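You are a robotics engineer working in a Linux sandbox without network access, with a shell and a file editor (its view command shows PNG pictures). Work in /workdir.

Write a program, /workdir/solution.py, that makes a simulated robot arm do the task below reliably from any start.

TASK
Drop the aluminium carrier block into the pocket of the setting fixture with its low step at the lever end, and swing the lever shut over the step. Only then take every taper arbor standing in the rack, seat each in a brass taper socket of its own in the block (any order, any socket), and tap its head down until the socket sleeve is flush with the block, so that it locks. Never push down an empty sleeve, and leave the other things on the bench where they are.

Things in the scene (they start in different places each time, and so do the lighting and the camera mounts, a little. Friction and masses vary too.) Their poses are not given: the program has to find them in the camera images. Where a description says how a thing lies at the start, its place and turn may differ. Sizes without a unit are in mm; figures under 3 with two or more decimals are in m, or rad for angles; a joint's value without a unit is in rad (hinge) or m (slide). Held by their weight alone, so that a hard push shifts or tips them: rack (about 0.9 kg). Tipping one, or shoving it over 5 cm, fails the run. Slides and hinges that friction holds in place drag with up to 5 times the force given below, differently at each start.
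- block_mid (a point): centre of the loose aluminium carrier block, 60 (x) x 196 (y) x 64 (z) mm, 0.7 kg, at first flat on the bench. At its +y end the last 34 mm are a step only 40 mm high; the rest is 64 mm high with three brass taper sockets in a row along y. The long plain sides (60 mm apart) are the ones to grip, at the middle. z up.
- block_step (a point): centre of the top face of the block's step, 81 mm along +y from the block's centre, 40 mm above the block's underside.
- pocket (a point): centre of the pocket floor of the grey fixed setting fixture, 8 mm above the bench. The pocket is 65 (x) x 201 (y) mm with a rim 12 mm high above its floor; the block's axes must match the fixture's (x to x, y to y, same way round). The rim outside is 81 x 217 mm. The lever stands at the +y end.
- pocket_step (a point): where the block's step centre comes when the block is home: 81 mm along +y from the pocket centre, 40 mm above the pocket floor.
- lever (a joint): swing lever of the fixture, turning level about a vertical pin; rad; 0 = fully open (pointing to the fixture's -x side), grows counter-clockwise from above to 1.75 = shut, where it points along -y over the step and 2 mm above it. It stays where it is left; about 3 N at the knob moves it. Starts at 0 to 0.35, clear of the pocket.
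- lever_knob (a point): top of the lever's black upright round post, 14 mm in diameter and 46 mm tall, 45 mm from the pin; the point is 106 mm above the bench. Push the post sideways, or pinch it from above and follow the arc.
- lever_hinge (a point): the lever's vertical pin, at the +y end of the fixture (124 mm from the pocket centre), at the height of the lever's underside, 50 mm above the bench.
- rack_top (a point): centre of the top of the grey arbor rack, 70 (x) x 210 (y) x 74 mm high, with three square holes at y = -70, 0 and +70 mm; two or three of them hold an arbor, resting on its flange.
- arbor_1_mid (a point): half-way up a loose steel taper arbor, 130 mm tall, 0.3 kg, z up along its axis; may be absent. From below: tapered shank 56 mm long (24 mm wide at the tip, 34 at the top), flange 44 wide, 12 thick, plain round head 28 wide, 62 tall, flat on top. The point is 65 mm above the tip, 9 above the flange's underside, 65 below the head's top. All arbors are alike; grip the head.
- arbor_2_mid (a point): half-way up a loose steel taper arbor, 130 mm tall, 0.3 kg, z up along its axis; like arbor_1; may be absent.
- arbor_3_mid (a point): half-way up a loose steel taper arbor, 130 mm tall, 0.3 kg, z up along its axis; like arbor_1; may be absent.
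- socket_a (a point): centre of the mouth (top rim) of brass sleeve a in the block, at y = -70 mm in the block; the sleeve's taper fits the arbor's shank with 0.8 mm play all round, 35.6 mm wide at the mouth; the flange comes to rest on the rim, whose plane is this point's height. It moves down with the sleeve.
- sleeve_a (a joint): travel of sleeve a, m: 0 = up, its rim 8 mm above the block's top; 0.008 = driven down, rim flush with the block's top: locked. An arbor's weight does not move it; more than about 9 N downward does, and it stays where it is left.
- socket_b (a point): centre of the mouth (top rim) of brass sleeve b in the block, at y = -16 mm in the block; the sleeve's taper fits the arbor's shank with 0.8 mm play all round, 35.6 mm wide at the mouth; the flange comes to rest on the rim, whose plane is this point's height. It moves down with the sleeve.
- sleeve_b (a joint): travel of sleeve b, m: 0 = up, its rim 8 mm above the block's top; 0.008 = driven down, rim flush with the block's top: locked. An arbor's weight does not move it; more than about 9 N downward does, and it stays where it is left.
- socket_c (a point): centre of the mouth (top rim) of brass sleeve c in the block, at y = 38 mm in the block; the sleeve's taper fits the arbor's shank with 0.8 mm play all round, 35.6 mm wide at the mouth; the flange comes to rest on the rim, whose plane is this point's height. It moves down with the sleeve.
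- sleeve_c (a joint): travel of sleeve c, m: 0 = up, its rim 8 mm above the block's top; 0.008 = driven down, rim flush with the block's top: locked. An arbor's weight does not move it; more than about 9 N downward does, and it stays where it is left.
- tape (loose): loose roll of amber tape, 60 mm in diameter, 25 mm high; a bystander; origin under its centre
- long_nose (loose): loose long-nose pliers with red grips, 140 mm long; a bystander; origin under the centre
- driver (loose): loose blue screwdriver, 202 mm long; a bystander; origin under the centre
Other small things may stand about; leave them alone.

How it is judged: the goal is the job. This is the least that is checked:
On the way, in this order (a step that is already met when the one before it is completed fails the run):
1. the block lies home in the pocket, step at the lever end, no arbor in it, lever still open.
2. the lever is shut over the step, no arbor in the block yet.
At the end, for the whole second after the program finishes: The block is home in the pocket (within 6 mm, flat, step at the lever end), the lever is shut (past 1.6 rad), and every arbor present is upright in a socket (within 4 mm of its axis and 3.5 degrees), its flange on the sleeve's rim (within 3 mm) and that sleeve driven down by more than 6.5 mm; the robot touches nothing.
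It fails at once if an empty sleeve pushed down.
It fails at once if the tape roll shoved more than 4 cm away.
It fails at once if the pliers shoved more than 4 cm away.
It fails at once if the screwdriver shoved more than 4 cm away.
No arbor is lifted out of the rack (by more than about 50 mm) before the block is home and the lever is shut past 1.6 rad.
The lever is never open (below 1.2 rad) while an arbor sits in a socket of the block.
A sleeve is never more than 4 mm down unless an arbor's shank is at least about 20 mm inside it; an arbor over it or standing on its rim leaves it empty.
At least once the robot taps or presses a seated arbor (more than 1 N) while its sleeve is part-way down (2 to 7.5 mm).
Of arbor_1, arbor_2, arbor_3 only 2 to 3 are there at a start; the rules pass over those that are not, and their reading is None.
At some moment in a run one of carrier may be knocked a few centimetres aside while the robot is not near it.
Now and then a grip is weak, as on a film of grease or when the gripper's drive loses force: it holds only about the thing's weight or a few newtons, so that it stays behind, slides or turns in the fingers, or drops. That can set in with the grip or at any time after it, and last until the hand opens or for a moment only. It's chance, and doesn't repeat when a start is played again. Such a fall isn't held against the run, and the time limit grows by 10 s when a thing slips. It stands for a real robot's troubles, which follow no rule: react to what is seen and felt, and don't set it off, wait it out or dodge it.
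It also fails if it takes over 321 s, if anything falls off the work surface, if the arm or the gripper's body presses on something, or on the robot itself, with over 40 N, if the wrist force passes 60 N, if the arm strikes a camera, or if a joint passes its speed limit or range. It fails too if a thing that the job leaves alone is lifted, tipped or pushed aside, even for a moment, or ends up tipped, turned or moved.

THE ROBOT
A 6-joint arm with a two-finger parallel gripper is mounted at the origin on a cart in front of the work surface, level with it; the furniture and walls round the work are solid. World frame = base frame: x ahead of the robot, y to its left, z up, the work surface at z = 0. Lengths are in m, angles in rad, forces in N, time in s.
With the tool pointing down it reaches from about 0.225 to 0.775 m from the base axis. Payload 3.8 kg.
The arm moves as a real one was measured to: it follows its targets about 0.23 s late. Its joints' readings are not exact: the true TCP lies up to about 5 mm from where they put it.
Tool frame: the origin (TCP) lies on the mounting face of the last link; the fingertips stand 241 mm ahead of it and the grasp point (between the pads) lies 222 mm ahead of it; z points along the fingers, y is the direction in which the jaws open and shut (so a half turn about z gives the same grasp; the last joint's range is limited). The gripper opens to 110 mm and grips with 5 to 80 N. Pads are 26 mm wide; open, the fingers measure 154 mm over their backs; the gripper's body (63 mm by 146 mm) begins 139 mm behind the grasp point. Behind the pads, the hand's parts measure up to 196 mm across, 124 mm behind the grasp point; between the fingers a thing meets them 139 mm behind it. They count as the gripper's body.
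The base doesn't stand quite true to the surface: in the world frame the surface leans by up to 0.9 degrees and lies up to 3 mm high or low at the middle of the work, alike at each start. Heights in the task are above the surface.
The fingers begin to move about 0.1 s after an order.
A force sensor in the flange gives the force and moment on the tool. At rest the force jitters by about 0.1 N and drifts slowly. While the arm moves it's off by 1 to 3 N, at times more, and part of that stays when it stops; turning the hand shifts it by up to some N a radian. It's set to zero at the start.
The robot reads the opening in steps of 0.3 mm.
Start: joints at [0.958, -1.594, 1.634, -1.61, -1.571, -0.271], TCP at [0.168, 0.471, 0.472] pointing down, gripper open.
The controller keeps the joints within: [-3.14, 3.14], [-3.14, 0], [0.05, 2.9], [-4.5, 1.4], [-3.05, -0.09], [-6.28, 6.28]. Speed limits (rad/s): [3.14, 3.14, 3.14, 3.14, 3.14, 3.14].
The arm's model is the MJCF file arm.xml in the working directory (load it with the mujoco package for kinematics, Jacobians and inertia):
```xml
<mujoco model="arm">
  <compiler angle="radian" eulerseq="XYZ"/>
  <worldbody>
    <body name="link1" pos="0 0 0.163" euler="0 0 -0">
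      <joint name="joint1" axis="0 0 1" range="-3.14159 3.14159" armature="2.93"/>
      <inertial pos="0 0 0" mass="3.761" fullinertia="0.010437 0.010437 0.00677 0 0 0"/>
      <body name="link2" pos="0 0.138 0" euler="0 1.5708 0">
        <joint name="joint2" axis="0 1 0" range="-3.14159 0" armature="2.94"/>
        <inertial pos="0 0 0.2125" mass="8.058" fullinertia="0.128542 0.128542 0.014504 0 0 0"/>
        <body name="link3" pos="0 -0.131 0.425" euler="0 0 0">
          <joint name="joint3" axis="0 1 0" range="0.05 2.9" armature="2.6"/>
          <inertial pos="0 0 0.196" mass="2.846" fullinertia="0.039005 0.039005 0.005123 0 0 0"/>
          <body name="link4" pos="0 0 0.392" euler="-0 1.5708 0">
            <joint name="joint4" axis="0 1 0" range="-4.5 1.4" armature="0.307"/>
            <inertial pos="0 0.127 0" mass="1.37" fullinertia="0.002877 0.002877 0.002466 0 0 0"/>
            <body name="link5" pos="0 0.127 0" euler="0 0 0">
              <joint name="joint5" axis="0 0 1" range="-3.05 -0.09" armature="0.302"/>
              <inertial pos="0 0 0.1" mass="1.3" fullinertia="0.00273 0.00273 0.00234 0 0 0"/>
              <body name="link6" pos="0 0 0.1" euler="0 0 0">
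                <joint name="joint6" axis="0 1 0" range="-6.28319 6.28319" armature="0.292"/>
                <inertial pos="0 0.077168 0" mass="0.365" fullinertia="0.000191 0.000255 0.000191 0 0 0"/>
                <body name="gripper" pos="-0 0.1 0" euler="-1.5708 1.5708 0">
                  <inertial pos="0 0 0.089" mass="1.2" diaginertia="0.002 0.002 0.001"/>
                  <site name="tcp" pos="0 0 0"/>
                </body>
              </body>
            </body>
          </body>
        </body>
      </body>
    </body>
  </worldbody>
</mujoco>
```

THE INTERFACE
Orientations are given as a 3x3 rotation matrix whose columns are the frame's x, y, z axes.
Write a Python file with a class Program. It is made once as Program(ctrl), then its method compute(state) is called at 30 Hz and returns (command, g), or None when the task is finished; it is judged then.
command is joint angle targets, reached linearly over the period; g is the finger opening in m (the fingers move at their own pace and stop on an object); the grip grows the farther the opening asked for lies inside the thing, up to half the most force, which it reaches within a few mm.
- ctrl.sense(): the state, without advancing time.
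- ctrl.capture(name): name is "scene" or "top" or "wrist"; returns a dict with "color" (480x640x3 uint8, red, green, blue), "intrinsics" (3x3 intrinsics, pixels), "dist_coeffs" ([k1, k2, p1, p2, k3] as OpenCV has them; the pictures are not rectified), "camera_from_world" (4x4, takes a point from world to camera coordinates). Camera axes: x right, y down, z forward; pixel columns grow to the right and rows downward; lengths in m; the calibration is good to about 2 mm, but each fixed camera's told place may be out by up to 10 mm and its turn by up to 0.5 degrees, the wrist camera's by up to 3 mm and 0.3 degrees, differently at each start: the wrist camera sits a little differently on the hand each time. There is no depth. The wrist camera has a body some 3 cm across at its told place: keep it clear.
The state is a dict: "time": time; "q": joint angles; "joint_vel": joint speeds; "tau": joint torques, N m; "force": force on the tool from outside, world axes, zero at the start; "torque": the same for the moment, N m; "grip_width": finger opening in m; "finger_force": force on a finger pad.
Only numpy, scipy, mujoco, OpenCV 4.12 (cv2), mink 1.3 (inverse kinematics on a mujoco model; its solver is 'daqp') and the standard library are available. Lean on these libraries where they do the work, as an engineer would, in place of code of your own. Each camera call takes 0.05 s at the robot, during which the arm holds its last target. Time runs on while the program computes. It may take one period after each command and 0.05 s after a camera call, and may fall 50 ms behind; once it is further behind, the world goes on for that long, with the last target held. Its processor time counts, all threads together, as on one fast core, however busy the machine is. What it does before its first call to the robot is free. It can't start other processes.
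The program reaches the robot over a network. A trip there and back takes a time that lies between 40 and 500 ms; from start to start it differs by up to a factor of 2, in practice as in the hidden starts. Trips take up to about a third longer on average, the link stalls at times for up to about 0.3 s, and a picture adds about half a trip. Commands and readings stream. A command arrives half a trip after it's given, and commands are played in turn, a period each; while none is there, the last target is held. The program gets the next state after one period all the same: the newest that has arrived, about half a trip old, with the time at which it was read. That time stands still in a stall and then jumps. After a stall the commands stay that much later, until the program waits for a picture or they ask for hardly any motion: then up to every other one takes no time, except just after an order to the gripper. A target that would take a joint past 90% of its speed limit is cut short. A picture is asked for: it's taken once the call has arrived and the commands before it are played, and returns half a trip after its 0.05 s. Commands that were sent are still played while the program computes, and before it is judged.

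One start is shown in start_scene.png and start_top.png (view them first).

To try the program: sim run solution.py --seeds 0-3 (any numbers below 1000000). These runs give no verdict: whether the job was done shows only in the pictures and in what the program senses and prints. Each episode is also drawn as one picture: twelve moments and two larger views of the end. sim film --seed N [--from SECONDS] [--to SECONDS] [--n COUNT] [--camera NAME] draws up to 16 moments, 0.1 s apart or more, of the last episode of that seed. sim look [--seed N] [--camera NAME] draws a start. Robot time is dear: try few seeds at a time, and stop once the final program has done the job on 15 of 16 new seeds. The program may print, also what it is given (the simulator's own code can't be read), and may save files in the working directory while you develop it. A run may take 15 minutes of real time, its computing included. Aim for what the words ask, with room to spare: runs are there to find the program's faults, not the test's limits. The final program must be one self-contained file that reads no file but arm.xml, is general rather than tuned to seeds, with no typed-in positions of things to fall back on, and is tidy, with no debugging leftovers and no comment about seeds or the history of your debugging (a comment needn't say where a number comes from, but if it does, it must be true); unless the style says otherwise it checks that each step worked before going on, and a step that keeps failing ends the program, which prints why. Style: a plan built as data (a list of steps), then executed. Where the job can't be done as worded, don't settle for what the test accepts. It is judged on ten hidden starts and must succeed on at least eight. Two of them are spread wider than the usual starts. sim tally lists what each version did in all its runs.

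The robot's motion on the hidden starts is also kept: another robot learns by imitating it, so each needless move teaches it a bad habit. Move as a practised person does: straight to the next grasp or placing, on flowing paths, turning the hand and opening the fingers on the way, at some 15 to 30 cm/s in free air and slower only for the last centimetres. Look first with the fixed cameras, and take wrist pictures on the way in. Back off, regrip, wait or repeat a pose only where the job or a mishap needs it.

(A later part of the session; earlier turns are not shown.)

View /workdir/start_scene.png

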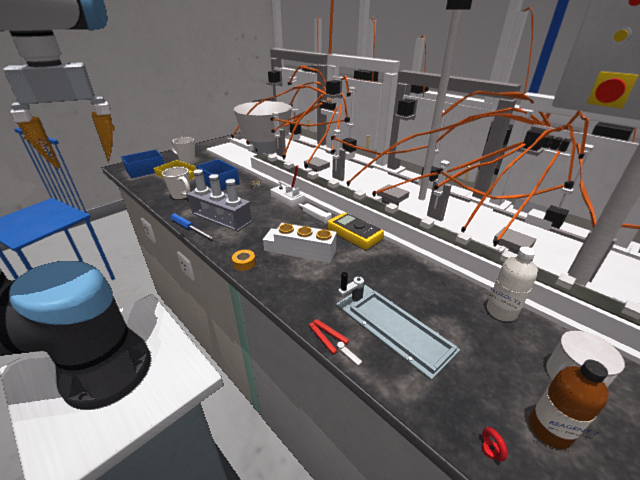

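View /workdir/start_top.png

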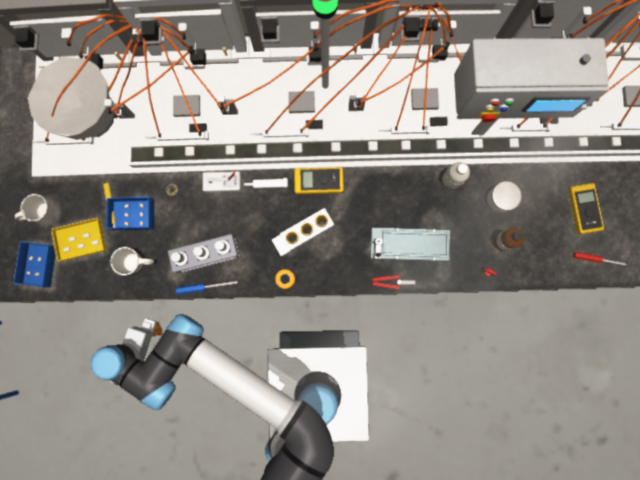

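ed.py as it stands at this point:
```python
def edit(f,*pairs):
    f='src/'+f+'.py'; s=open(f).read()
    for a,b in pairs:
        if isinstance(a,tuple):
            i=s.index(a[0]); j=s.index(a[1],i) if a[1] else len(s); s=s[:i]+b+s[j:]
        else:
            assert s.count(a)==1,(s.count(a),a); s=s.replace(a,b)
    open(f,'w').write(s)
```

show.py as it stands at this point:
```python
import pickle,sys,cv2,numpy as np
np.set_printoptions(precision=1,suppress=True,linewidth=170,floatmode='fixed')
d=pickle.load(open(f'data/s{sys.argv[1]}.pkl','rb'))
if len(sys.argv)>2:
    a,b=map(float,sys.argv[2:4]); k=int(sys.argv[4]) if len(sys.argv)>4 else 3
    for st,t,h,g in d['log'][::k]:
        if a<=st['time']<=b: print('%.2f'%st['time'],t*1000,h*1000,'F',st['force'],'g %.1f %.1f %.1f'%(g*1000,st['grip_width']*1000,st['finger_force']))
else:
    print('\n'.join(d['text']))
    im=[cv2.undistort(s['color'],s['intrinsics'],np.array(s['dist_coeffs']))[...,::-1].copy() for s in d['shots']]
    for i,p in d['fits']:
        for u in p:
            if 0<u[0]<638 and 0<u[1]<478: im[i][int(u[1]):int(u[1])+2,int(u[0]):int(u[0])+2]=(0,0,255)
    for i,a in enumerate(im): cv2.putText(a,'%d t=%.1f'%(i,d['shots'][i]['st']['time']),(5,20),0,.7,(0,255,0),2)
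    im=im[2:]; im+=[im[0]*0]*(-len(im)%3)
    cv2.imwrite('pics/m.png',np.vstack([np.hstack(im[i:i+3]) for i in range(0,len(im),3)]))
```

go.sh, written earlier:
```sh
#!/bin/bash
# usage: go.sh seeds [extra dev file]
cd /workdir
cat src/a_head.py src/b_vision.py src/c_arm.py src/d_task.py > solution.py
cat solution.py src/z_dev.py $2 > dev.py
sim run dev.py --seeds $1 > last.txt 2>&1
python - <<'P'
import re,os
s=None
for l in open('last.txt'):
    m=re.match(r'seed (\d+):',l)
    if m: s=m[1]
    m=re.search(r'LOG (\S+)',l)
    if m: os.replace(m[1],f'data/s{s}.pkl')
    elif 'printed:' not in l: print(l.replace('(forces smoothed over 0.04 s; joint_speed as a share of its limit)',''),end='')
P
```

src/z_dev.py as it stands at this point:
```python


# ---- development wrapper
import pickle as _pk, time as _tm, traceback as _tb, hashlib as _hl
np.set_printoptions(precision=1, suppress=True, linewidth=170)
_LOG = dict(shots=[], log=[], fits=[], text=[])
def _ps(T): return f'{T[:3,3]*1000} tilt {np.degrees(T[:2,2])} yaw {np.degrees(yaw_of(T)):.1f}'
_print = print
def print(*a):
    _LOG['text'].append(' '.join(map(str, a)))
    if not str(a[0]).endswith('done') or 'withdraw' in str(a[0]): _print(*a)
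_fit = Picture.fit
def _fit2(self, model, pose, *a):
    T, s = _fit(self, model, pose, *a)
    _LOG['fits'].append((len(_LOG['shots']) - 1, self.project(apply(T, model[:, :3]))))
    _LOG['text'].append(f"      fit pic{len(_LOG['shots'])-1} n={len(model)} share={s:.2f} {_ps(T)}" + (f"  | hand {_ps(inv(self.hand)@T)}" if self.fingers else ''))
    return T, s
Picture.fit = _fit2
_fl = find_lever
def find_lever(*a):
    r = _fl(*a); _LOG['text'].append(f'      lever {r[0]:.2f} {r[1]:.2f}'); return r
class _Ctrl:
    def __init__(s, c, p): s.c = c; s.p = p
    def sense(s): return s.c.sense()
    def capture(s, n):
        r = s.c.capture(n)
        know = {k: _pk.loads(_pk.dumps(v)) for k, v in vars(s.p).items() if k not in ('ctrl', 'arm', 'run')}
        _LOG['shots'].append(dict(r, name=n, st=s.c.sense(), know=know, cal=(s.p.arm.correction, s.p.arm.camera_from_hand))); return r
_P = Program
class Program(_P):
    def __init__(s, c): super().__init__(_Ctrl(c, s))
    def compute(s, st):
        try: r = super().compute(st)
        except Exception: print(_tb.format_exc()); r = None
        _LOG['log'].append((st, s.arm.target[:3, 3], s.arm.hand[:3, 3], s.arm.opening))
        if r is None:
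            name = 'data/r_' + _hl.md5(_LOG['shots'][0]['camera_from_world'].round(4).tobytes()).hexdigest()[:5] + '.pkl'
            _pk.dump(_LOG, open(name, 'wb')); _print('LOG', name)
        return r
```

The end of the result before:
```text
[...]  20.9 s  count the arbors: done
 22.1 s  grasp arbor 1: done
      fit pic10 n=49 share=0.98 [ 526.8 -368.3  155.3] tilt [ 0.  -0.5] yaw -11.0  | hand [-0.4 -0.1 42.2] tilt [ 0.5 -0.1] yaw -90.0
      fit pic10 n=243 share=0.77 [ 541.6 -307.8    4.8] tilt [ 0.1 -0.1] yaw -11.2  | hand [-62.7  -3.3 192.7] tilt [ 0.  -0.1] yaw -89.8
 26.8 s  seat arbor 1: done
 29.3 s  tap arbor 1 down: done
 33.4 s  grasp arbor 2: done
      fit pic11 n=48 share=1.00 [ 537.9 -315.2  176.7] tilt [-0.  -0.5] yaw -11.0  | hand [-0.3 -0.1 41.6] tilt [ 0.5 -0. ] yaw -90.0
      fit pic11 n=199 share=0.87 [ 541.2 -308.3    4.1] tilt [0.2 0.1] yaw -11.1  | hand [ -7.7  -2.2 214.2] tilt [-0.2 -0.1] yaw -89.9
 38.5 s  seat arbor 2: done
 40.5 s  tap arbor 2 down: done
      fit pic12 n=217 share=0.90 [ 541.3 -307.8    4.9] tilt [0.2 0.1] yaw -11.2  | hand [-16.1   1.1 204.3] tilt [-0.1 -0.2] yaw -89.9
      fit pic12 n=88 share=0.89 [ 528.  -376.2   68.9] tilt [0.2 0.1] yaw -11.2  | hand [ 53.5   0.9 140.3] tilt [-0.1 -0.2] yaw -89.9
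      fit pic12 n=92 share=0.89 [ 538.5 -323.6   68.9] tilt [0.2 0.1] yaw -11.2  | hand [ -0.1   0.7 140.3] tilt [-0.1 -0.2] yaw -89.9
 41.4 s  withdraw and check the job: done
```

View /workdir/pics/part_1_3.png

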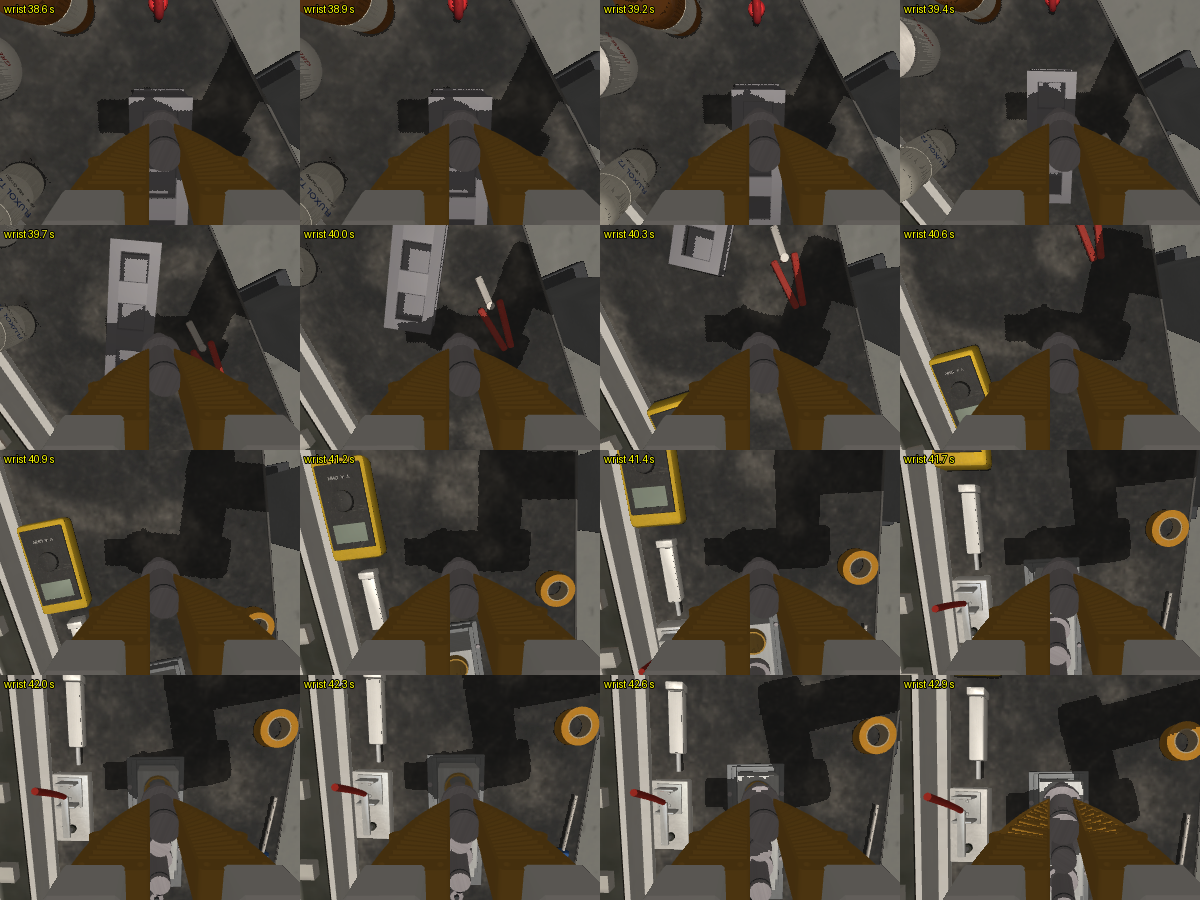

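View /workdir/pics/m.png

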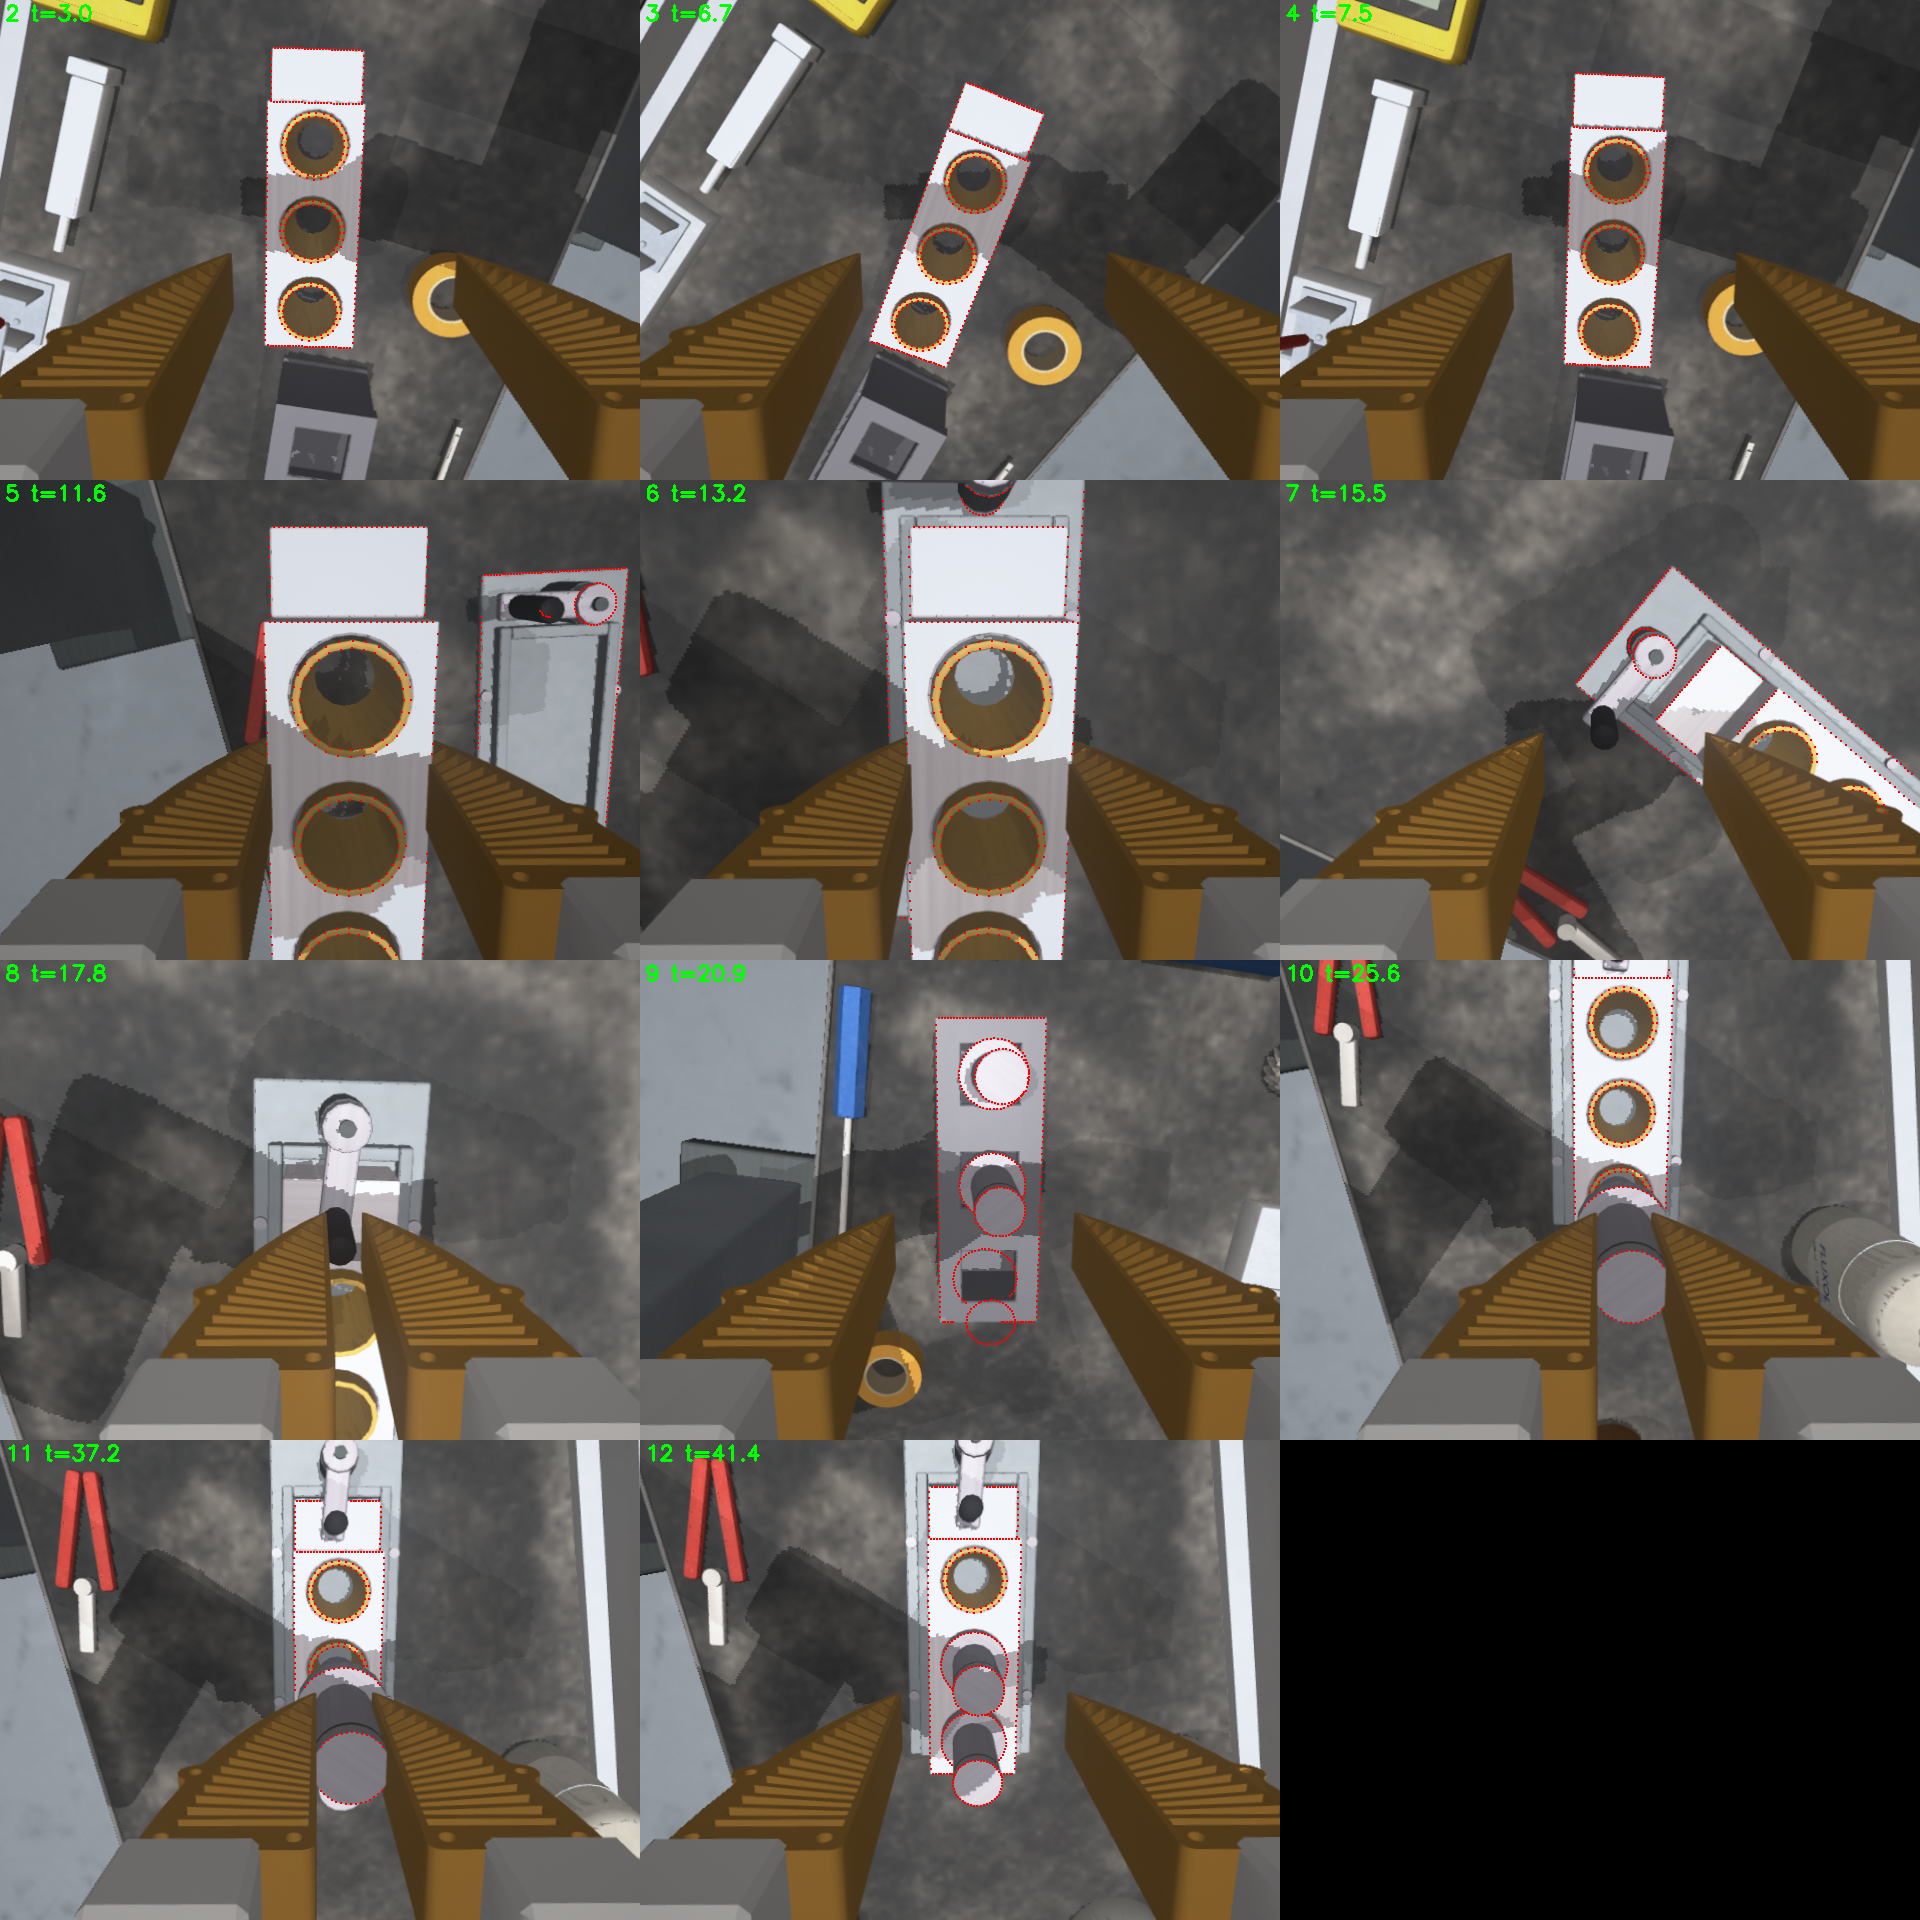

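```bash
cd /workdir; mkdir -p keep; for s in 1 2 4; do cp data/s$s.pkl keep/a$s.pkl; done; python - <<'E'
from ed import edit
edit('z_dev',("('ctrl', 'arm', 'run')","('ctrl', 'arm', 'run', 'first_view')"),
(("        if r is None:",None),'''        if r is None or len(_LOG['log']) % 3 == 0:
            name = 'data/r_' + _hl.md5(_LOG['shots'][0]['camera_from_world'].round(4).tobytes()).hexdigest()[:5] + '.pkl'
            if not _N['log']: _print('LOG', name, flush=True)
            with open(name, 'ab' if _N['log'] else 'wb') as f: _pk.dump({k: v[_N[k]:] for k, v in _LOG.items()}, f)
            for k in _LOG: _N[k] = len(_LOG[k])
        return r
_N = Counter()
'''))
s=open('go.sh').read()
s=s.replace("    if m: os.replace(m[1],f'data/s{s}.pkl')","""    if m:
        import pickle,collections,time
        d=collections.defaultdict(list); f=open(m[1],'rb')
        try:
            while 1:
                for k,v in pickle.load(f).items(): d[k]+=v
        except Exception: pass
        for n in (f'data/s{s}.pkl',f'keep/s{s}_{int(time.time())%100000}.pkl'): pickle.dump(dict(d),open(n,'wb'))
        os.remove(m[1])""").replace("'printed:' not in l","'printed:' not in l and 'drawn' not in l")
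open('go.sh','w').write(s)
E
cat > inj.py <<'E'

# drop test: (log hash) -> (step text after which to drop, delay)
_P2 = Program
class Program(_P2):
    t0 = None
    def compute(s, st):
        r = super().compute(st)
        key = _hl.md5(_LOG['shots'][0]['camera_from_world'].round(4).tobytes()).hexdigest()[:5]
        what = _DROPS.get(key, _DROPS.get('*'))
        if r and what:
            if s.t0 is None and any(what[0] + ': done' in t for t in _LOG['text']): s.t0 = len(_LOG['log'])
            if s.t0 and 0 < len(_LOG['log']) - s.t0 - what[1] * 30 < 14: r = (r[0], (0.031 if 'arbor' in what[0] else 0.063))
        return r
E
python - <<'E'
import pickle,hashlib
h={s:hashlib.md5(pickle.load(open(f'/workdir/data/s{s}.pkl','rb'))['shots'][0]['camera_from_world'].round(4).tobytes()).hexdigest()[:5] for s in (0,1,2,4)}
print(h)
open('/workdir/inj1.py','w').write(open('/workdir/inj.py').read()+f"_DROPS={ {h[1]:('grasp arbor 1',1.4),h[2]:('grasp the block',1.0),h[4]:('grasp arbor 1',1.8)} }\nTRIES=2\n")
E
time ./go.sh 1-4 inj1.py; python show.py 3 | tail -22
```

View /workdir/pics/m.png

```text
{0: 'a31a1', 1: '1a230', 2: '471e8', 4: 'e532b'}
seed 1: ran (26.72 s, 0.28 s of it while the program computed)
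  peaks : {'wrist_N': 20.23, 'joint_speed': 0.61}
     19.8 s  seat arbor 1: it slipped out of the fingers
     22.5 s  tap arbor 1 down: the head went down 11.4 mm under -0 N
     25.4 s  tap arbor 1 down: the head went down 11.3 mm under 0 N
    Giving up: could not tap arbor 1 down in 2 tries: the head went down 11.3 mm under 0 N.
seed 2: stopped at 9.37 s: the force at the wrist passed 60 N (9.37 s, 0.72 s of it while the program computed)
  peaks : {'wrist_N': 68.29, 'joint_speed': 0.68}
      6.4 s  drop the block into the pocket: it slipped out of the fingers
seed 3: ran (47.21 s, 0.37 s of it while the program computed)
  peaks : {'wrist_N': 22.35, 'joint_speed': 0.61}
     45.9 s  withdraw and check the job: done
seed 4: ran (28.07 s, 0.36 s of it while the program computed)
  peaks : {'wrist_N': 21.38, 'joint_speed': 0.66}
     20.9 s  seat arbor 1: it slipped out of the fingers
     23.8 s  tap arbor 1 down: the head went down 11.3 mm under -0 N
     26.7 s  tap arbor 1 down: the head went down 11.4 mm under -0 N
    Giving up: could not tap arbor 1 down in 2 tries: the head went down 11.4 mm under -0 N.
4 run
      fit pic8 n=56 share=0.52 [557.5 348.7 163. ] tilt [ 0.2 -0.1] yaw -179.3  | hand [-3.2  0.4 34.6] tilt [-0.1  0.1] yaw -90.0
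      fit pic8 n=44 share=0.84 [557.2 362.1 160.6] tilt [ 0.3 -9.6] yaw -179.3  | hand [10.2  0.2 37. ] tilt [-9.6  0.1] yaw -90.0
      fit pic8 n=60 share=0.27 [557.6 340.2 166.6] tilt [0.1 5.4] yaw -179.3  | hand [-11.7   0.4  31.1] tilt [5.4 0.1] yaw -90.0
      fit pic8 n=43 share=0.74 [557.2 361.1 160.5] tilt [ 0.3 -8.8] yaw -179.3  | hand [ 9.2  0.2 37.1] tilt [-8.8  0.1] yaw -90.0
      fit pic8 n=244 share=0.93 [558.6 320.3  10.4] tilt [ 0.2 -0.2] yaw 1.0  | hand [-31.6   1.3 187.3] tilt [-0.2  0.1] yaw 89.7
 22.7 s  seat arbor 1: done
 24.5 s  tap arbor 1 down: done
 28.4 s  grasp arbor 2: done
      fit pic9 n=50 share=0.70 [558.4 294.1 161.4] tilt [ 0.2 -2.2] yaw -179.5  | hand [-0.1  0.2 36.2] tilt [-2.2  0.1] yaw -90.0
      fit pic9 n=164 share=0.90 [559.1 319.3  10.1] tilt [ 0.2 -0.1] yaw 0.9  | hand [ 25.    1.2 187.5] tilt [-0.1  0.1] yaw 89.6
 32.9 s  seat arbor 2: done
 34.7 s  tap arbor 2 down: done
 38.6 s  grasp arbor 3: done
      fit pic10 n=50 share=0.94 [559.2 241.8 155. ] tilt [0.1 0.2] yaw -179.4  | hand [-0.4 -0.2 42.7] tilt [0.2 0.1] yaw -90.0
      fit pic10 n=102 share=0.84 [557.6 318.9  10.6] tilt [ 0.2 -0.1] yaw 1.2  | hand [ 76.7  -0.8 187.1] tilt [-0.1  0.1] yaw 89.5
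 43.2 s  seat arbor 3: done
 45.0 s  tap arbor 3 down: done
      fit pic11 n=158 share=0.82 [557.2 318.9  11. ] tilt [0.2 0.1] yaw 1.1  | hand [ 22.7  -1.5 206.3] tilt [0.1 0.3] yaw 90.0
      fit pic11 n=86 share=0.87 [556.5 355.7  74.9] tilt [0.2 0.1] yaw 1.1  | hand [ 59.5  -1.4 142.5] tilt [0.1 0.3] yaw 90.0
      fit pic11 n=92 share=0.74 [557.9 300.4  75.1] tilt [0.2 0.1] yaw 1.1  | hand [  4.2  -1.1 142.3] tilt [0.1 0.3] yaw 90.0
      fit pic11 n=95 share=0.86 [558.8 247.9  75.1] tilt [0.2 0.1] yaw 1.1  | hand [-48.4  -1.3 142.2] tilt [0.1 0.3] yaw 90.0
 45.9 s  withdraw and check the job: done

real	2m51.299s
user	0m0.889s
sys	0m0.160s
```

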